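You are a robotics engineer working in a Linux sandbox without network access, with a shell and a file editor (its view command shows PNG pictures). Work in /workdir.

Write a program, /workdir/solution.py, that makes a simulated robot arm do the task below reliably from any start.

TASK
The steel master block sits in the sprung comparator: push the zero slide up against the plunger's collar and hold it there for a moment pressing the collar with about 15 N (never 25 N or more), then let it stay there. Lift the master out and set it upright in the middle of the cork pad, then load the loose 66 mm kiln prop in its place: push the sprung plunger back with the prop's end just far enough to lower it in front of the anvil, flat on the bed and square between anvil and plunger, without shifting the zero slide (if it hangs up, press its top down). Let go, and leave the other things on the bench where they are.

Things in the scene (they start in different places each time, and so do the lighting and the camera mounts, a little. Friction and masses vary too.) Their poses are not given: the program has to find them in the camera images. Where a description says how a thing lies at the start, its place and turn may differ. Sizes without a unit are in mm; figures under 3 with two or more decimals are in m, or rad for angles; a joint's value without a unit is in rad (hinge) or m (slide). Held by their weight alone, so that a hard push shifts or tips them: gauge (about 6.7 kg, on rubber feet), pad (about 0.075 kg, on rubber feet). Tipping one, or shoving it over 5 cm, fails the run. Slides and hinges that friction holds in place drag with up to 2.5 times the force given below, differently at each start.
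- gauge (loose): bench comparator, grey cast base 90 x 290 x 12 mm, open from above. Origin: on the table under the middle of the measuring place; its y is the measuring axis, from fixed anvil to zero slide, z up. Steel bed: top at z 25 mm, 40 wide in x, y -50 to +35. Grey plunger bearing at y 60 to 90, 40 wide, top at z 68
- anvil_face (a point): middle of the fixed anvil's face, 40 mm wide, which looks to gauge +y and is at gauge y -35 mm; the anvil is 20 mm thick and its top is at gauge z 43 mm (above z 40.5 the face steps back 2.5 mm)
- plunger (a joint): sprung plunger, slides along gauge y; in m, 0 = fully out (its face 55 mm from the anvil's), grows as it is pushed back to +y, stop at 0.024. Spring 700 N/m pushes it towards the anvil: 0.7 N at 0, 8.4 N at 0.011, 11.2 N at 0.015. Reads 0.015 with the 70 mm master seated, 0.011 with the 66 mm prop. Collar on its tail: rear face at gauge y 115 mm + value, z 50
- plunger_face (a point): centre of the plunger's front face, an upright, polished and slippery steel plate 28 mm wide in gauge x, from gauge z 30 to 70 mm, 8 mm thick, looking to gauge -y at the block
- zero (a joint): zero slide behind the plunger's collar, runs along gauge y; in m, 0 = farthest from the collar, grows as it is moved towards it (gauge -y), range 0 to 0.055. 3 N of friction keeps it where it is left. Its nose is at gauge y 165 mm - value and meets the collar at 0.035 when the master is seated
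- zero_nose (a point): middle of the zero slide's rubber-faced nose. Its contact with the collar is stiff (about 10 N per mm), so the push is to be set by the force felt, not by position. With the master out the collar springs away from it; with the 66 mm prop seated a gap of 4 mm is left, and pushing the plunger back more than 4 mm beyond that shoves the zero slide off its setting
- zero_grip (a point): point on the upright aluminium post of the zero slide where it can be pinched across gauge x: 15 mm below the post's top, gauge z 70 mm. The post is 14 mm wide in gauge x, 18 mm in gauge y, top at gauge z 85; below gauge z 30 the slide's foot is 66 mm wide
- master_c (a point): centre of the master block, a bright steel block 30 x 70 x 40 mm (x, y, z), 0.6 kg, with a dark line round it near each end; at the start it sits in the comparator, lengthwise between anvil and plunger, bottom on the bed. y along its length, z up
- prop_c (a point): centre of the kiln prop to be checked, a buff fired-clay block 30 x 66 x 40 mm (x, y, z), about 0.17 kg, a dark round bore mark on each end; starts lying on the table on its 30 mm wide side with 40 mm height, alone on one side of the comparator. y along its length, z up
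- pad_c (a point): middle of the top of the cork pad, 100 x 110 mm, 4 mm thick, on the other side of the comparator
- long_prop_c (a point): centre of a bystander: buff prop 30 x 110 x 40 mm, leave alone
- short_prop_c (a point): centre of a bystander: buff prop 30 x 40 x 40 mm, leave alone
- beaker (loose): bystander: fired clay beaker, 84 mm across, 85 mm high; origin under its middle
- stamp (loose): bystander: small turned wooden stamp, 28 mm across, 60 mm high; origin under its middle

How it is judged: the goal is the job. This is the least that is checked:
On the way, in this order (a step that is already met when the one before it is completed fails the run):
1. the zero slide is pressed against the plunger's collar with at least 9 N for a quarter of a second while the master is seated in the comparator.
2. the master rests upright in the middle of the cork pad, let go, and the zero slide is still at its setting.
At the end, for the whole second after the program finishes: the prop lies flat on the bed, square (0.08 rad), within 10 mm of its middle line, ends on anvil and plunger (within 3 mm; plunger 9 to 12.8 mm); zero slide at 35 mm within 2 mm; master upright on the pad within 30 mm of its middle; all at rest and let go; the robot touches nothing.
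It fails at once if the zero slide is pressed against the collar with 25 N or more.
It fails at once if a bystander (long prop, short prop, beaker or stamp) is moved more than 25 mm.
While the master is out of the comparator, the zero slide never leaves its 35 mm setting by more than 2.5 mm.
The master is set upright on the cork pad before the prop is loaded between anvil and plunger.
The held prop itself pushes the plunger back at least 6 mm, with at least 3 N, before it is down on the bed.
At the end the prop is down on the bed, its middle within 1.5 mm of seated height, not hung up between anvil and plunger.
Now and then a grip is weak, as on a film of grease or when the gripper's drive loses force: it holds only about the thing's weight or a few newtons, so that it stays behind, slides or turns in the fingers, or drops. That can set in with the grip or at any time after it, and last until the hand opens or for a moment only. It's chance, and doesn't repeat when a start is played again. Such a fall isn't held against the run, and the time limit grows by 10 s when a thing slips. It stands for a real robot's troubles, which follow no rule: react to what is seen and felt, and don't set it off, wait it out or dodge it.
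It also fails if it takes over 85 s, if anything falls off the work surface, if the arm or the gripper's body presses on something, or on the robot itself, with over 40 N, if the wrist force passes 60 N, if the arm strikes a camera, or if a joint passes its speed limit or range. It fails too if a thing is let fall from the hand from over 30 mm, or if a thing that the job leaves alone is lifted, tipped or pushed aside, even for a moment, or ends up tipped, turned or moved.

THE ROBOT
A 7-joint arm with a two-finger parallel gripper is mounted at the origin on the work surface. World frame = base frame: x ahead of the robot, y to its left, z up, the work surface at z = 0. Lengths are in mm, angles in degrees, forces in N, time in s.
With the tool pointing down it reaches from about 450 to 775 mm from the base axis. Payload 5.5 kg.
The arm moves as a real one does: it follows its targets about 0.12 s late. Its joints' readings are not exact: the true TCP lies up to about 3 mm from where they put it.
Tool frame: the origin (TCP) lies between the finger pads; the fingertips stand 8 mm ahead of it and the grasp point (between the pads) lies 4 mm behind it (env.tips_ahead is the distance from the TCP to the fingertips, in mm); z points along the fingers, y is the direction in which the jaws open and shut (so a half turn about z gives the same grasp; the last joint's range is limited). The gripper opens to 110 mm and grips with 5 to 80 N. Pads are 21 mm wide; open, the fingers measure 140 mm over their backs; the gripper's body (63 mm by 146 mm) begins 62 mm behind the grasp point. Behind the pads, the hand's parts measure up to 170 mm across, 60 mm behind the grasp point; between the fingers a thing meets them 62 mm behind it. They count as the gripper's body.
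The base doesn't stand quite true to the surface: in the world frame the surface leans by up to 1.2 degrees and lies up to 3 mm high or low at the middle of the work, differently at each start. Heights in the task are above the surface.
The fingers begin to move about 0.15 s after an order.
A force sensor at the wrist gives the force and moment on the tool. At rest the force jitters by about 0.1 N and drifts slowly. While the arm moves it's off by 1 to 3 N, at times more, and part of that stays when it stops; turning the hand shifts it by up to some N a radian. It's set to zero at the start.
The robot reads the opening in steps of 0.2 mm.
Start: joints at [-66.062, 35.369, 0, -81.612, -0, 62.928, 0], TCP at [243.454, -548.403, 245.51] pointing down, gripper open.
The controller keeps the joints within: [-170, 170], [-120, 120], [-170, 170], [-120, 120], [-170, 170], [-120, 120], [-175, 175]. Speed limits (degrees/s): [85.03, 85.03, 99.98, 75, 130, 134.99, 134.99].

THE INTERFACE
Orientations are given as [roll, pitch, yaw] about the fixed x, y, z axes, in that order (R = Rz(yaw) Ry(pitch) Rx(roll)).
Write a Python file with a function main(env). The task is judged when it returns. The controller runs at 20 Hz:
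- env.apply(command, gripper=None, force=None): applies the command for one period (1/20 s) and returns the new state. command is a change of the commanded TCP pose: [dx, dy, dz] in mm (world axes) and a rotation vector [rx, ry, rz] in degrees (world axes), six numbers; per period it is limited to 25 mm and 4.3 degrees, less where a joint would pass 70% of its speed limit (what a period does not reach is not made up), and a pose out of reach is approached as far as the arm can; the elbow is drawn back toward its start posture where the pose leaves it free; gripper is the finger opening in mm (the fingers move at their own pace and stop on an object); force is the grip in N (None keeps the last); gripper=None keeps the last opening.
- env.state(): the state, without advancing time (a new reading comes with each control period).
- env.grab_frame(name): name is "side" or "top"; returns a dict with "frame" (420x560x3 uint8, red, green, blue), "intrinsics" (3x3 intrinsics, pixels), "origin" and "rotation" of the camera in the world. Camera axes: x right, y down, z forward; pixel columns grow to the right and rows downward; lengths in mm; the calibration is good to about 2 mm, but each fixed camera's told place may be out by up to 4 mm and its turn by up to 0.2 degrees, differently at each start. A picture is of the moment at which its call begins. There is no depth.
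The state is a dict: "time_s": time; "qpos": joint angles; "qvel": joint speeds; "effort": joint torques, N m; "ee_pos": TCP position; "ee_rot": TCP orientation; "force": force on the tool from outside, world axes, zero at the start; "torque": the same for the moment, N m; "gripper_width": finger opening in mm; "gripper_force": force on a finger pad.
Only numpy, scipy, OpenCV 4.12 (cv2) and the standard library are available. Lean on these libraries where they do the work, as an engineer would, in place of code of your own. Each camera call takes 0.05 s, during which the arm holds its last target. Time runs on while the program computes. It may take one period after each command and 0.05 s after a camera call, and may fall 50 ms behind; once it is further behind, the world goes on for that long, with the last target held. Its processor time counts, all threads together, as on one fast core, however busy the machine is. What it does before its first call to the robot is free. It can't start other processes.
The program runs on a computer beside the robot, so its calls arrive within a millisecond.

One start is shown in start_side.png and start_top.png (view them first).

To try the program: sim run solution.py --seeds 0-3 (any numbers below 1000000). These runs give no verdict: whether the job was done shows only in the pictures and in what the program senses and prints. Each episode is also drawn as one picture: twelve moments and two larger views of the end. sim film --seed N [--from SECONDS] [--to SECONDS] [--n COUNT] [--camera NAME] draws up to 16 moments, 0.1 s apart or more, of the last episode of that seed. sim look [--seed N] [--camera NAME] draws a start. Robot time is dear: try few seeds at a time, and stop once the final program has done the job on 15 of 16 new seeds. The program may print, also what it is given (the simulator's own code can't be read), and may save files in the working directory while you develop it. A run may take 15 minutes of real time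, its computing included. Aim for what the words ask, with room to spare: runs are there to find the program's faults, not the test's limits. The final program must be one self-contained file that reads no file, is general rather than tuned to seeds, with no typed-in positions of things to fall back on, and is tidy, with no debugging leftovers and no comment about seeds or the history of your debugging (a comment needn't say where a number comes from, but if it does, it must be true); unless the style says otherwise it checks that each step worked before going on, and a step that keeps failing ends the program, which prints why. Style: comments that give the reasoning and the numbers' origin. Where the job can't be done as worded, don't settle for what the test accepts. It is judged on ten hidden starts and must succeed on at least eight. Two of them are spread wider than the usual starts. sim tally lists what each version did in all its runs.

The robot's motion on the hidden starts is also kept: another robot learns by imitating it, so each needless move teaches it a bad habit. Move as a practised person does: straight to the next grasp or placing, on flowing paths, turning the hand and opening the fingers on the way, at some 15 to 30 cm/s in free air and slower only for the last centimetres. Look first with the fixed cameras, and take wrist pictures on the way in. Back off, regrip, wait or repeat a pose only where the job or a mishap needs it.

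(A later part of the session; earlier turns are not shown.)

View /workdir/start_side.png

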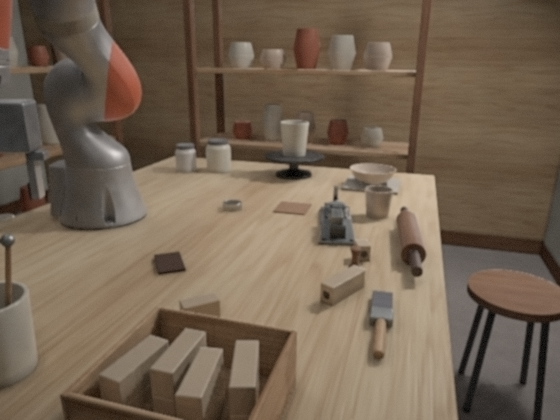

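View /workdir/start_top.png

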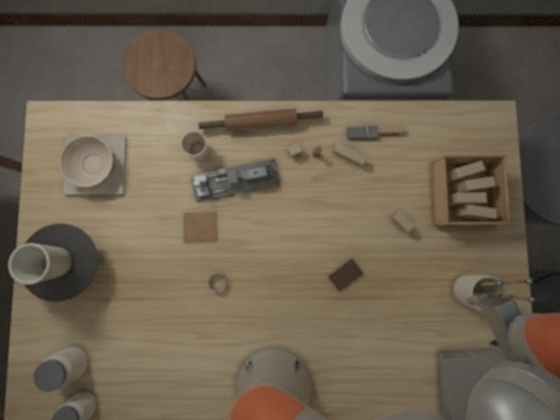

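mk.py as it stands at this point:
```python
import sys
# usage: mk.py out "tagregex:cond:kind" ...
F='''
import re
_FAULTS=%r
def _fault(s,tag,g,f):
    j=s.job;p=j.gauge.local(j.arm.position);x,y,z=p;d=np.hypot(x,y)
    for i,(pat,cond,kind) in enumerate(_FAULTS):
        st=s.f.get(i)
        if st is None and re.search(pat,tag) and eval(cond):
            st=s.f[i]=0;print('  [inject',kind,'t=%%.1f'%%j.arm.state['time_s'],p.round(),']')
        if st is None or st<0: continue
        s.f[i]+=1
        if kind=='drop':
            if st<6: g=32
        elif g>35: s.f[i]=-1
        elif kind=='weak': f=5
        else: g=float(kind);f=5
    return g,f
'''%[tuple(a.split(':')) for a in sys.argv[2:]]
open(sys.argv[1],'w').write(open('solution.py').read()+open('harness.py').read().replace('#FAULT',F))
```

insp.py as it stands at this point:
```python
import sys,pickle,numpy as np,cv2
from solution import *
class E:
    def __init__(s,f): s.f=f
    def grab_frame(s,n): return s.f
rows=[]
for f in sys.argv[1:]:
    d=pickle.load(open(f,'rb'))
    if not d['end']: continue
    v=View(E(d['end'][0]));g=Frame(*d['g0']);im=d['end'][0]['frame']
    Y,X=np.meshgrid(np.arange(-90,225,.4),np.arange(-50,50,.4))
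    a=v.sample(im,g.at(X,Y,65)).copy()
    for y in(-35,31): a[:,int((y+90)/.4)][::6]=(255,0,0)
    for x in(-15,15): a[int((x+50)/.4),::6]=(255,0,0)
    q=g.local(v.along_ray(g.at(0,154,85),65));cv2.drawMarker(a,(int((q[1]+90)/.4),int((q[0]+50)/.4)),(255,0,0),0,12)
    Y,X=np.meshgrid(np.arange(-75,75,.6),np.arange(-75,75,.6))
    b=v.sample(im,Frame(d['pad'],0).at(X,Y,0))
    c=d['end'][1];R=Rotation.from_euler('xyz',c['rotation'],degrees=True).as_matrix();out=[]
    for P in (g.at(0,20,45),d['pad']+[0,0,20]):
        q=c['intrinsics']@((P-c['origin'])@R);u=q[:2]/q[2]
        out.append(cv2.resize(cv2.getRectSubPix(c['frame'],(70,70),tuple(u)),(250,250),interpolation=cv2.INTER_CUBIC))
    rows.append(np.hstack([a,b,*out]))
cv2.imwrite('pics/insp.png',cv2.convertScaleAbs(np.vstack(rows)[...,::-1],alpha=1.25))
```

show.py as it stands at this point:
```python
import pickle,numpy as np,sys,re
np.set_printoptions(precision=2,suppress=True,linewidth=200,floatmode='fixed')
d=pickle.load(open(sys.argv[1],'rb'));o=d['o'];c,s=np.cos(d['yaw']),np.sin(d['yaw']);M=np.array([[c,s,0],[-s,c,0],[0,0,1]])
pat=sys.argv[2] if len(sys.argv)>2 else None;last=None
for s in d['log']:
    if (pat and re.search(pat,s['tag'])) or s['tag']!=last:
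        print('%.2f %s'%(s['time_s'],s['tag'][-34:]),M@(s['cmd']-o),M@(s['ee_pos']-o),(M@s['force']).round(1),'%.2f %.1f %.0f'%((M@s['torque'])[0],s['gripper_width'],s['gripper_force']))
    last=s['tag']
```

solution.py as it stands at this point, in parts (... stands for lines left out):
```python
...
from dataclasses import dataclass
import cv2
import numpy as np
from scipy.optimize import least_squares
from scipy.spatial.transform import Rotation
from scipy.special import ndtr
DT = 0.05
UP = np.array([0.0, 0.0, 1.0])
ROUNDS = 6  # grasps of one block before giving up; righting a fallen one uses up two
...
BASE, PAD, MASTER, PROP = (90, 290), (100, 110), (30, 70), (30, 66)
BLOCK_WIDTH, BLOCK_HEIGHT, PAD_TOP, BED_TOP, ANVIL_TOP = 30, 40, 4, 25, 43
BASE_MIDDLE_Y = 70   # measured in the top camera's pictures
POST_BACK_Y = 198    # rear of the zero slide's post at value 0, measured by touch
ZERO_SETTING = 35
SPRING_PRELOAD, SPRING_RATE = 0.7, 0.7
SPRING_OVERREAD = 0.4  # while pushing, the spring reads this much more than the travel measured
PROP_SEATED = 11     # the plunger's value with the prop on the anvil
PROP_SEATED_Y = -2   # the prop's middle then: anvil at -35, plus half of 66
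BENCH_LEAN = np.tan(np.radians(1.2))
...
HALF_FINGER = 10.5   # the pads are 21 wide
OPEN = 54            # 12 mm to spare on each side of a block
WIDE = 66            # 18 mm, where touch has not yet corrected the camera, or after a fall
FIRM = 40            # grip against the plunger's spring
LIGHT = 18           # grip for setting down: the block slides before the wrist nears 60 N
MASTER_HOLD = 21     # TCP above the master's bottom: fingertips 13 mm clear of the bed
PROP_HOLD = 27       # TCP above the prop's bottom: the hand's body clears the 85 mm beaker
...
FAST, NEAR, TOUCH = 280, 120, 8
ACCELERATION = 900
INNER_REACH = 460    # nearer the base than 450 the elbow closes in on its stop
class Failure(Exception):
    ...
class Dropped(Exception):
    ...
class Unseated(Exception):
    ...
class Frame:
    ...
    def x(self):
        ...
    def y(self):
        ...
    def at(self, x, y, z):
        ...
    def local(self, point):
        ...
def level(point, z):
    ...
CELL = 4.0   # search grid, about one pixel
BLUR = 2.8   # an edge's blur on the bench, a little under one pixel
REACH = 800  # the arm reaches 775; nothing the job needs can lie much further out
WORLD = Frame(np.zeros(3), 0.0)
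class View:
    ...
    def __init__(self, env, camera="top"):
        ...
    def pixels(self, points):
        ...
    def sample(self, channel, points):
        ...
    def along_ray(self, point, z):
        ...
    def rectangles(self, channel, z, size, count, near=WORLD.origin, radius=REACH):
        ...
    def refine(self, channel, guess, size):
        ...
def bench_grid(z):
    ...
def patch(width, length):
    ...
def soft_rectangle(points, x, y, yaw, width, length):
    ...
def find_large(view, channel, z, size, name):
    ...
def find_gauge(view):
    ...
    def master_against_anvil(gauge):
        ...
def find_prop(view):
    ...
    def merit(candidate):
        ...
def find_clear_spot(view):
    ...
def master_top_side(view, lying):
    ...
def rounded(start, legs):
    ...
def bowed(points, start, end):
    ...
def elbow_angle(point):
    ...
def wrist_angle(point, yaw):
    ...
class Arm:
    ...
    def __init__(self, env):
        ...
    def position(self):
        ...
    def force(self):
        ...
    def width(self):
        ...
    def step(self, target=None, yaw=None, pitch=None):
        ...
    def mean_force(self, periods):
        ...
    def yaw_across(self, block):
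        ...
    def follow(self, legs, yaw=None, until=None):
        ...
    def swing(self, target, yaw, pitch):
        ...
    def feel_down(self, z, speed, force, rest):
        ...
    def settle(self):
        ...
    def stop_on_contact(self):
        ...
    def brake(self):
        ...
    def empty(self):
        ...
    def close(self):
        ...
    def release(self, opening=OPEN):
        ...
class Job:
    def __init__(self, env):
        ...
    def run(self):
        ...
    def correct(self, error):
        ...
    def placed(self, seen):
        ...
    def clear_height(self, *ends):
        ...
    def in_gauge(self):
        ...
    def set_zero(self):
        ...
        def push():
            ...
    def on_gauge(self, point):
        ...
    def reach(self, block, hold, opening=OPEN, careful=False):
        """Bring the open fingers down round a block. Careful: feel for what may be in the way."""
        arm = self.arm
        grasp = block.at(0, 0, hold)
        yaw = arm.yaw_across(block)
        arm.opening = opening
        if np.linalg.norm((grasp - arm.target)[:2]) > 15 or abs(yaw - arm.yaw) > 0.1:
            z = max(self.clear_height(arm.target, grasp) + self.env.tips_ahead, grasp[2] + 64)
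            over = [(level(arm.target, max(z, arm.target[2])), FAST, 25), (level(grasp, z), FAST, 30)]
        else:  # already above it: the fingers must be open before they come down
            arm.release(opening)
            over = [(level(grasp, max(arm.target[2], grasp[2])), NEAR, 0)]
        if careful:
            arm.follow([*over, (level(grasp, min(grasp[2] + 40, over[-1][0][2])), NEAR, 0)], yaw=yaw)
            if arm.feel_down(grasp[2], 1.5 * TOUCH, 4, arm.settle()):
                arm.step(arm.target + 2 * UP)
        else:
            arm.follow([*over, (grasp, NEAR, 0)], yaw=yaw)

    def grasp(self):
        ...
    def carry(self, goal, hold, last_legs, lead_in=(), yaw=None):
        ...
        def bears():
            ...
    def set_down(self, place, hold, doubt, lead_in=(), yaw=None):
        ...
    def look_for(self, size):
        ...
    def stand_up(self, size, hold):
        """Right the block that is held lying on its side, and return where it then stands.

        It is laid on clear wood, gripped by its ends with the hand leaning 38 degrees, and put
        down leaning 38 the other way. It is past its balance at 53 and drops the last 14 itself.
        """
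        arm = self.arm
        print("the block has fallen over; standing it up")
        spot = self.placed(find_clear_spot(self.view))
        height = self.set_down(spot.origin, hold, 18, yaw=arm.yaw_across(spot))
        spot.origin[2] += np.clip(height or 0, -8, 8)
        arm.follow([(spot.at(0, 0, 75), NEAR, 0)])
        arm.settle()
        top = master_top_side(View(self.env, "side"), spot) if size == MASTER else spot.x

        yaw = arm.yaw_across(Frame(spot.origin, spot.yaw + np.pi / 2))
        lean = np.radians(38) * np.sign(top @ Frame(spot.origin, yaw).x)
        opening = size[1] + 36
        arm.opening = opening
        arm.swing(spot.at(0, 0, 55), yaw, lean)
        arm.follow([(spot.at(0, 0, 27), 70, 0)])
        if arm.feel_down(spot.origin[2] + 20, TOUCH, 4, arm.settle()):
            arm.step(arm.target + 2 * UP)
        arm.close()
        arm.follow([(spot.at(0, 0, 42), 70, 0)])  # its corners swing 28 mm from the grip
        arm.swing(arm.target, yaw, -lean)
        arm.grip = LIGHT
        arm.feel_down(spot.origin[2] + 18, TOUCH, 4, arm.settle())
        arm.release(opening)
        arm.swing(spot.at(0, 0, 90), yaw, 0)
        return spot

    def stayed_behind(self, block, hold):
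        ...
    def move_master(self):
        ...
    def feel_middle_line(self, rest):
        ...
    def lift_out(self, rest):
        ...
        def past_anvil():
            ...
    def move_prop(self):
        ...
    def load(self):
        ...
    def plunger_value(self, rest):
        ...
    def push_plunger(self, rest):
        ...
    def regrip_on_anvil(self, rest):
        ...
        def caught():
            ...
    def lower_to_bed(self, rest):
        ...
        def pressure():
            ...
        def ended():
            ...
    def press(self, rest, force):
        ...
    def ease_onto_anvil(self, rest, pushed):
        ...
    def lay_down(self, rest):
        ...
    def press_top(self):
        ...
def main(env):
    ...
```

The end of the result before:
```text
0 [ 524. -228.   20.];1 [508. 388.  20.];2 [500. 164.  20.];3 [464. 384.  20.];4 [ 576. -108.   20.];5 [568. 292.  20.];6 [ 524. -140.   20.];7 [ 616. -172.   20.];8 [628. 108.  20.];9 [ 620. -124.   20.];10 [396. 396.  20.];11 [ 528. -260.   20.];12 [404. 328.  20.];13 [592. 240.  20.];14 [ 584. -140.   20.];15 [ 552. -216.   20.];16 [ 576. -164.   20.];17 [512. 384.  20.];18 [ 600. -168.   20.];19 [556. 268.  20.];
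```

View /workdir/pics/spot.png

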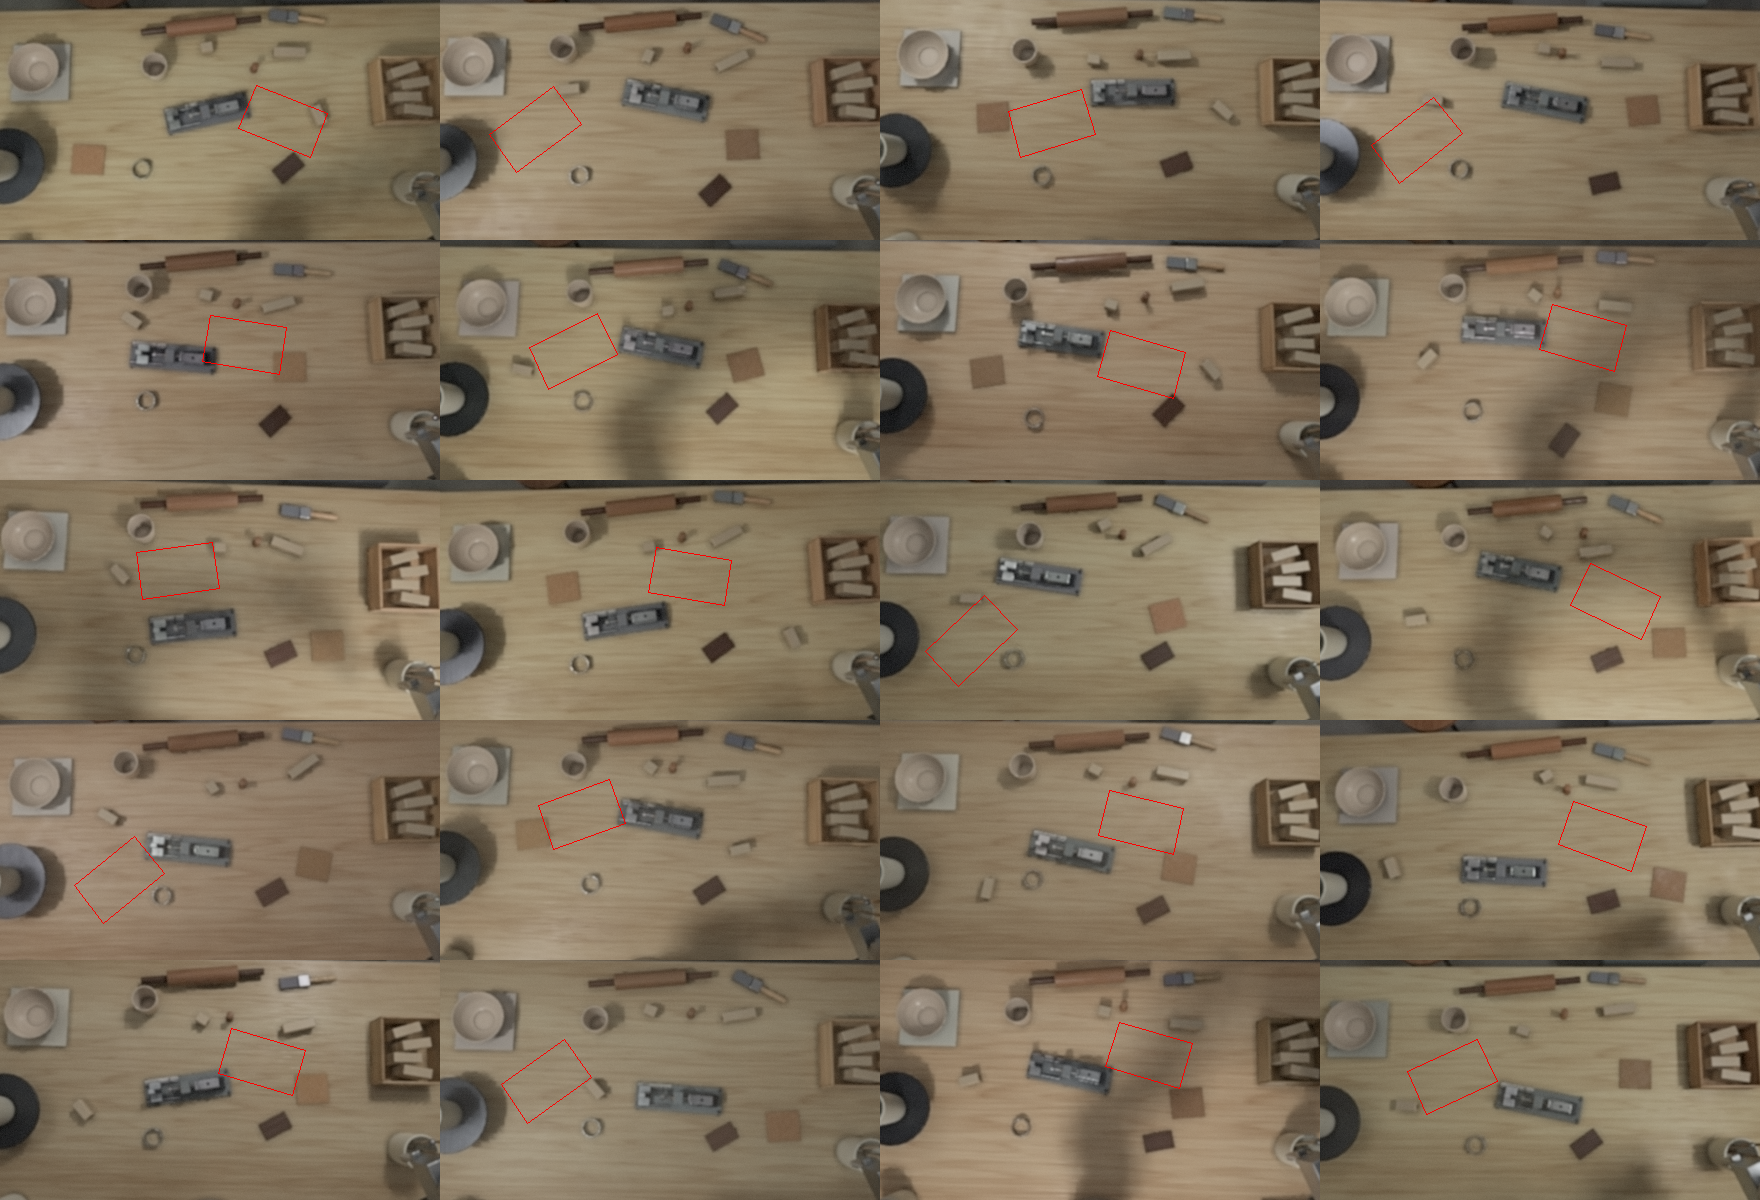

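```bash
cd /workdir; python3 - <<'E'
s=open('solution.py').read()
def rep(a,b,n=1):
    global s
    assert s.count(a)==n,(a,s.count(a))
    s=s.replace(a,b)
rep('''[:2]) > 15 or abs(yaw - arm.yaw) > 0.1:''','''[:2]) > 15:''')
rep('''            arm.release(opening)
            over =''','''            arm.release(opening)
            if abs(yaw - arm.yaw) > 0.01:
                arm.swing(arm.target, yaw, 0)
            over =''')
open('solution.py','w').write(s)
E
python3 mk.py f1.py 'move_master/set_down:d>130:drop' 'move_prop/load/carry:d<230:drop'
(sim run f1.py --seeds 20-21) | grep -v  -e printed -e '^. run' | tee out.txt; python3 insp.py $(grep -o '/workdir/data/r_[0-9]*.pkl' out.txt)
```

View /workdir/pics/insp.png

```text
seed 20: ran (63.44 s, 0.29 s of it while the program computed)
  peaks (forces smoothed over 0.04 s; joint_speed as a share of its limit): {'wrist_N': 27.12, 'joint_speed': 0.62}
      [inject drop t=10.6 [  13. -133.   98.] ]
    the master slipped from the fingers
    the block has fallen over; standing it up
      [inject drop t=46.9 [ -6. 218. 129.] ]
    the prop slipped from the fingers
    DONE
    /workdir/data/r_566729795.pkl gauge [445. -70.   0.] 1 shift [1.6 7.1 0. ] slope [0. 0. 0.]
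    zero: drag 7.9 max 22.5 | pad [  35.4 -315.8   31. ] | pushed [-0.  -0.8 80. ] | anvil [ 0.1 -2.5 51.8]
    dips [(10.8, '/set_down/carry/follow', 0), (47.1, 'prop/load/carry/follow', 0)] q7 -115 110 resync 0
seed 21: ran (65.12 s, 0.27 s of it while the program computed)
  peaks (forces smoothed over 0.04 s; joint_speed as a share of its limit): {'wrist_N': 31.13, 'joint_speed': 0.7}
      [inject drop t=12.7 [ -20. -132.   98.] ]
    the master slipped from the fingers
    the block has fallen over; standing it up
      [inject drop t=47.4 [-145.  176.  117.] ]
    the prop slipped from the fingers
    DONE
    /workdir/data/r_99039753.pkl gauge [557.  50.   0.] 350 shift [-1.6 -2.4  0. ] slope [0. 0. 0.]
    zero: drag 5.9 max 20.9 | pad [ -91.  -494.3   33.4] | pushed [-0.4  0.2 79.2] | anvil [-0.3 -2.1 51.8]
    dips [(12.9, '/set_down/carry/follow', 0), (47.6, 'prop/load/carry/follow', 0), (54.6, 'prop/load/carry/follow', 24), (54.6, 'prop/load/carry/follow', 20)] q7 -27 125 resync 0
seed 20 drawn, picture: /workdir/pics/film_45_20.png
seed 21 drawn, picture: /workdir/pics/film_45_21.png
```

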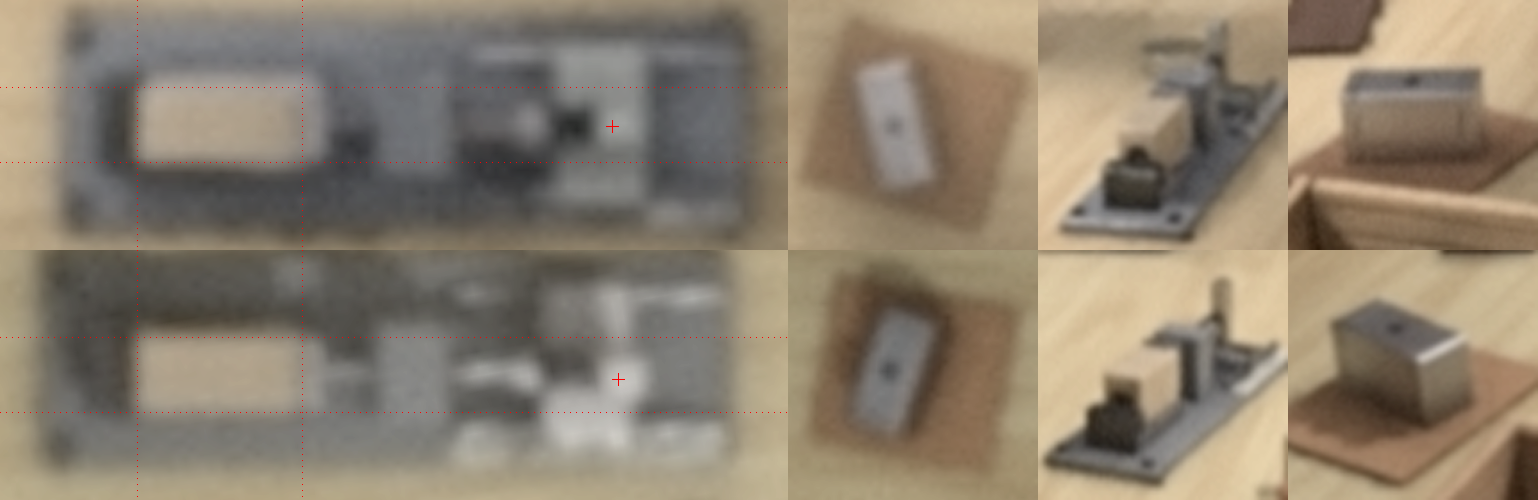

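```bash
cd /workdir; cat > t6.py <<'E'
import pickle,sys,numpy as np,cv2
from solution import *
class E:
    def __init__(s,f): s.f=list(f)
    def grab_frame(s,n): return s.f.pop()
lim=np.array([85.03, 85.03, 99.98, 75, 130, 134.99, 134.99]);T=[]
for f in sys.argv[1:]:
    d=pickle.load(open(f,'rb'));L=d['log'];v=np.abs([s['qvel'] for s in L])/lim
    for j in range(7): i=v[:,j].argmax();print(j+1,round(v[i,j],2),L[i]['tag'])
    side=[x for x in d['frames'] if x['origin'][2]<800][:3]
    if not side: continue
    s=[s for s in L if s['tag'].endswith('stand_up/settle')][0];p=s['cmd']-[0,0,75];ly=Frame(p,np.arctan2(p[1],p[0])-np.pi/2)
    view=View(E(side),'side');facing=np.sign((view.origin-p)@ly.x)
    y, z = np.meshgrid(np.arange(-24, 25.0), np.arange(-5, 36.0))
    face = view.sample(view.light, ly.at(20 * facing, y, 0) + z[..., None] * UP)
    around = [np.roll(face, step, (0, 1)) for step in ((0, 7), (0, -7), (7, 0), (-7, 0), (5, 5), (5, -5), (-5, 5), (-5, -5))]
    print('depth',(np.min(around, axis=0) - face)[9:-9, 9:-9].max())
    u=view.pixels(p+[0,0,15])
    T.append(np.hstack([cv2.resize(cv2.getRectSubPix(side[0]['frame'],(80,80),tuple(map(float,u))),(400,400),interpolation=cv2.INTER_CUBIC),cv2.resize(np.dstack([np.exp(face[::-1]).clip(0,255).astype(np.uint8)]*3),(480,400))]))
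cv2.imwrite('pics/dot.png',np.hstack(T)[...,::-1])
E
python3 t6.py data/r_566729795.pkl data/r_99039753.pkl; python3 show.py data/r_99039753.pkl | tail -42 | cut -c1-140
```

View /workdir/pics/dot.png

```text
1 0.62 move_master/stand_up/swing
2 0.36 move_prop/load/carry/follow
3 0.44 move_master/stand_up/swing
4 0.48 move_master/set_down/carry/follow
5 0.24 move_master/stand_up/swing
6 0.26 move_master/stand_up/swing
7 0.55 move_master/stand_up/swing
depth 0.39173603
1 0.7 move_master/stand_up/swing
2 0.36 move_master/stand_up/swing
3 0.48 move_master/stand_up/swing
4 0.48 set_zero/follow
5 0.27 move_master/stand_up/swing
6 0.26 move_master/stand_up/swing
7 0.52 move_master/stand_up/swing
depth -0.013014317
24.32 move_master/stand_up/swing [  -1.03 -242.73   79.93] [  -1.01 -242.72   79.95] [-0.60  0.30  0.20] 0.00 54.0 0
26.72 move_master/stand_up/follow [  -1.03 -242.73   58.77] [  -0.99 -242.68   59.90] [-0.20 -1.20  0.40] 0.96 106.0 0
27.22 move_master/stand_up/settle [  -1.03 -242.73   31.95] [  -1.11 -242.74   33.65] [ 0.60 -1.20 -0.50] 1.00 106.0 0
27.52 e_master/stand_up/feel_down/follow [  -1.03 -242.73   31.75] [  -1.05 -242.73   31.95] [ 0.20 -1.70  0.20] 0.97 106.0 0
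28.57 stand_up/feel_down/stop_on_contact [  -1.03 -242.73   25.26] [  -1.04 -242.73   25.20] [ 0.00 -1.30 -0.00] 0.97 106.0 0
28.62 move_master/stand_up/close [  -1.03 -242.73   25.26] [  -1.04 -242.73   25.16] [ 0.10 -1.70  0.30] 0.97 106.0 0
28.97 move_master/stand_up/follow [  -1.03 -242.73   26.41] [  -1.05 -242.74   25.32] [ 0.20 -2.10 -1.50] 1.06 69.9 40
29.37 move_master/stand_up/swing [  -1.03 -242.73   46.95] [  -0.99 -242.60   44.79] [-0.20 -1.50 -4.00] 1.51 69.9 40
31.27 move_master/stand_up/settle [  -1.03 -242.73   46.95] [  -1.56 -242.91   46.08] [-0.00 -0.40 -5.20] -1.50 69.9 18
31.42 e_master/stand_up/feel_down/follow [  -1.03 -242.73   46.75] [  -1.48 -242.76   46.19] [-0.00  0.40 -4.80] -1.46 69.9 18
33.72 stand_up/feel_down/stop_on_contact [  -1.03 -242.73   29.50] [  -1.42 -242.69   29.42] [-0.70 -1.90  7.20] -0.29 69.9 18
33.77 move_master/stand_up/release [  -1.03 -242.73   29.50] [  -1.38 -242.65   29.33] [-1.60 -2.00 10.50] 0.06 69.9 18
34.07 move_master/stand_up/swing [  -1.03 -242.73   30.02] [  -1.37 -242.67   28.99] [-0.10  0.00  0.30] -0.87 104.5 0
35.02 move_master/reach/release [  -1.03 -242.73   94.95] [  -1.30 -242.22   92.76] [0.80 0.60 1.20] 0.10 106.0 0
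35.07 move_master/reach/swing [  -1.03 -242.73   94.95] [  -1.26 -242.25   93.63] [ 0.40 -0.30  0.10] 0.10 106.0 0
37.32 move_master/reach/follow [  -1.03 -242.73   93.80] [  -1.38 -242.68   94.19] [-0.50 -0.10  0.20] -0.00 66.1 0
38.07 move_master/settle [  -1.03 -242.73   25.95] [  -1.54 -242.61   26.64] [-0.50  0.30 -0.80] 0.01 66.1 0
38.32 move_master/grasp/close [  -1.03 -242.73   25.95] [  -1.39 -242.66   25.25] [-0.40  0.00 -0.10] 0.01 66.1 0
38.67 move_master/set_down/carry/follow [  -1.03 -242.73   27.11] [  -1.33 -242.66   25.31] [ 0.60 -0.00 -2.30] -0.06 29.8 40
42.47 ter/set_down/carry/stop_on_contact [ -90.67 -494.30   34.06] [ -91.13 -494.14   34.06] [-6.10  4.70 20.00] 0.73 30.0 18
42.52 move_master/set_down/release [ -90.67 -494.30   34.06] [ -91.11 -494.14   33.96] [-8.40  6.70 28.50] 1.06 30.0 18
42.77 move_prop/reach/follow [ -90.67 -494.30   35.21] [ -91.03 -494.22   33.39] [-0.40  0.10 -0.10] 0.01 52.3 0
46.47 move_prop/grasp/close [-147.48  179.23   27.00] [-147.94  179.20   28.40] [-0.30 -0.30 -1.20] 0.08 54.0 0
46.77 move_prop/load/carry/follow [-147.48  179.23   28.15] [-147.82  179.29   26.37] [ 0.20 -0.20  0.30] 0.06 29.8 40
47.92 move_prop/look_for/brake [-56.76  54.21 129.00] [-71.17  74.23 128.29] [ 1.00 -2.50  1.20] -0.00 9.0 0
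48.22 move_prop/look_for/follow [-49.93  44.79 130.16] [-51.06  45.89 128.30] [ 0.80 -1.00 -0.70] 0.06 0.5 0
50.02 move_prop/look_for/settle [ -42.30 -308.63  150.00] [ -42.71 -307.12  149.27] [ 0.20 -1.50 -0.10] 0.01 54.0 0
50.42 move_prop/reach/follow [ -42.50 -307.53  149.91] [ -42.65 -308.54  149.27] [ 0.30 -0.40  0.30] 0.05 54.0 0
53.02 move_prop/grasp/close [-127.57  163.18   27.00] [-128.04  163.15   28.42] [ 0.30 -0.50 -1.20] 0.08 66.1 0
53.37 move_prop/load/carry/follow [-127.57  163.18   28.15] [-127.92  163.22   26.35] [ 0.50 -0.70 -0.80] 0.06 29.8 40
55.22 move_prop/load/settle [  0.00 -24.00  80.00] [ -0.55 -23.95  81.45] [-0.20 -0.70 -2.80] 0.11 29.8 40
55.52 move_prop/load/push_plunger [  0.00 -22.75  80.00] [ -0.42 -23.93  79.23] [ 0.40 -1.20 -1.80] 0.06 29.8 40
56.97 move_prop/load/lower_to_bed/follow [-0.00  1.05 79.12] [-0.42  0.26 79.15] [  0.10 -10.50   0.20] -1.97 29.8 40
58.37 /load/lower_to_bed/stop_on_contact [-0.00  1.05 51.52] [-0.34  0.39 51.51] [ -4.30 -11.00  24.70] -2.15 30.0 18
58.42 move_prop/load/lower_to_bed/press [-0.00  1.05 51.64] [-0.29  0.40 51.45] [ -5.60 -11.20  29.30] -2.24 30.0 18
58.92 e_prop/load/ease_onto_anvil/follow [-0.00  0.90 52.49] [-0.37  0.39 51.73] [ 0.40 -9.80  2.30] -1.75 30.0 18
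59.67 move_prop/load/ease_onto_anvil [-0.32 -2.09 52.49] [-0.33 -2.14 51.80] [0.40 3.20 1.00] 0.70 30.0 18
59.72 move_prop/load/release [-0.32 -2.09 52.49] [-0.38 -2.08 51.81] [1.90 0.60 0.30] 0.23 30.0 18
59.97 move_prop/load/follow [-0.32 -2.09 53.64] [-0.70 -2.04 51.80] [ 0.30 -0.60  0.10] 0.07 52.3 0
60.57 move_prop/load/settle [ -0.32  -2.09 130.00] [ -0.41  -1.96 126.78] [ 0.80 -0.40  1.60] 0.09 54.0 0
60.87 <module>/<module>/main/main/follow [ -0.32  -2.09 131.16] [ -0.67  -2.02 129.30] [ 0.50 -0.50 -0.50] 0.09 54.0 0
63.47 <module>/<module>/main/main/settle [-125.24 -560.62  200.00] [-125.07 -557.87  199.10] [-0.10 -1.80  0.20] -0.05 54.0 0
```

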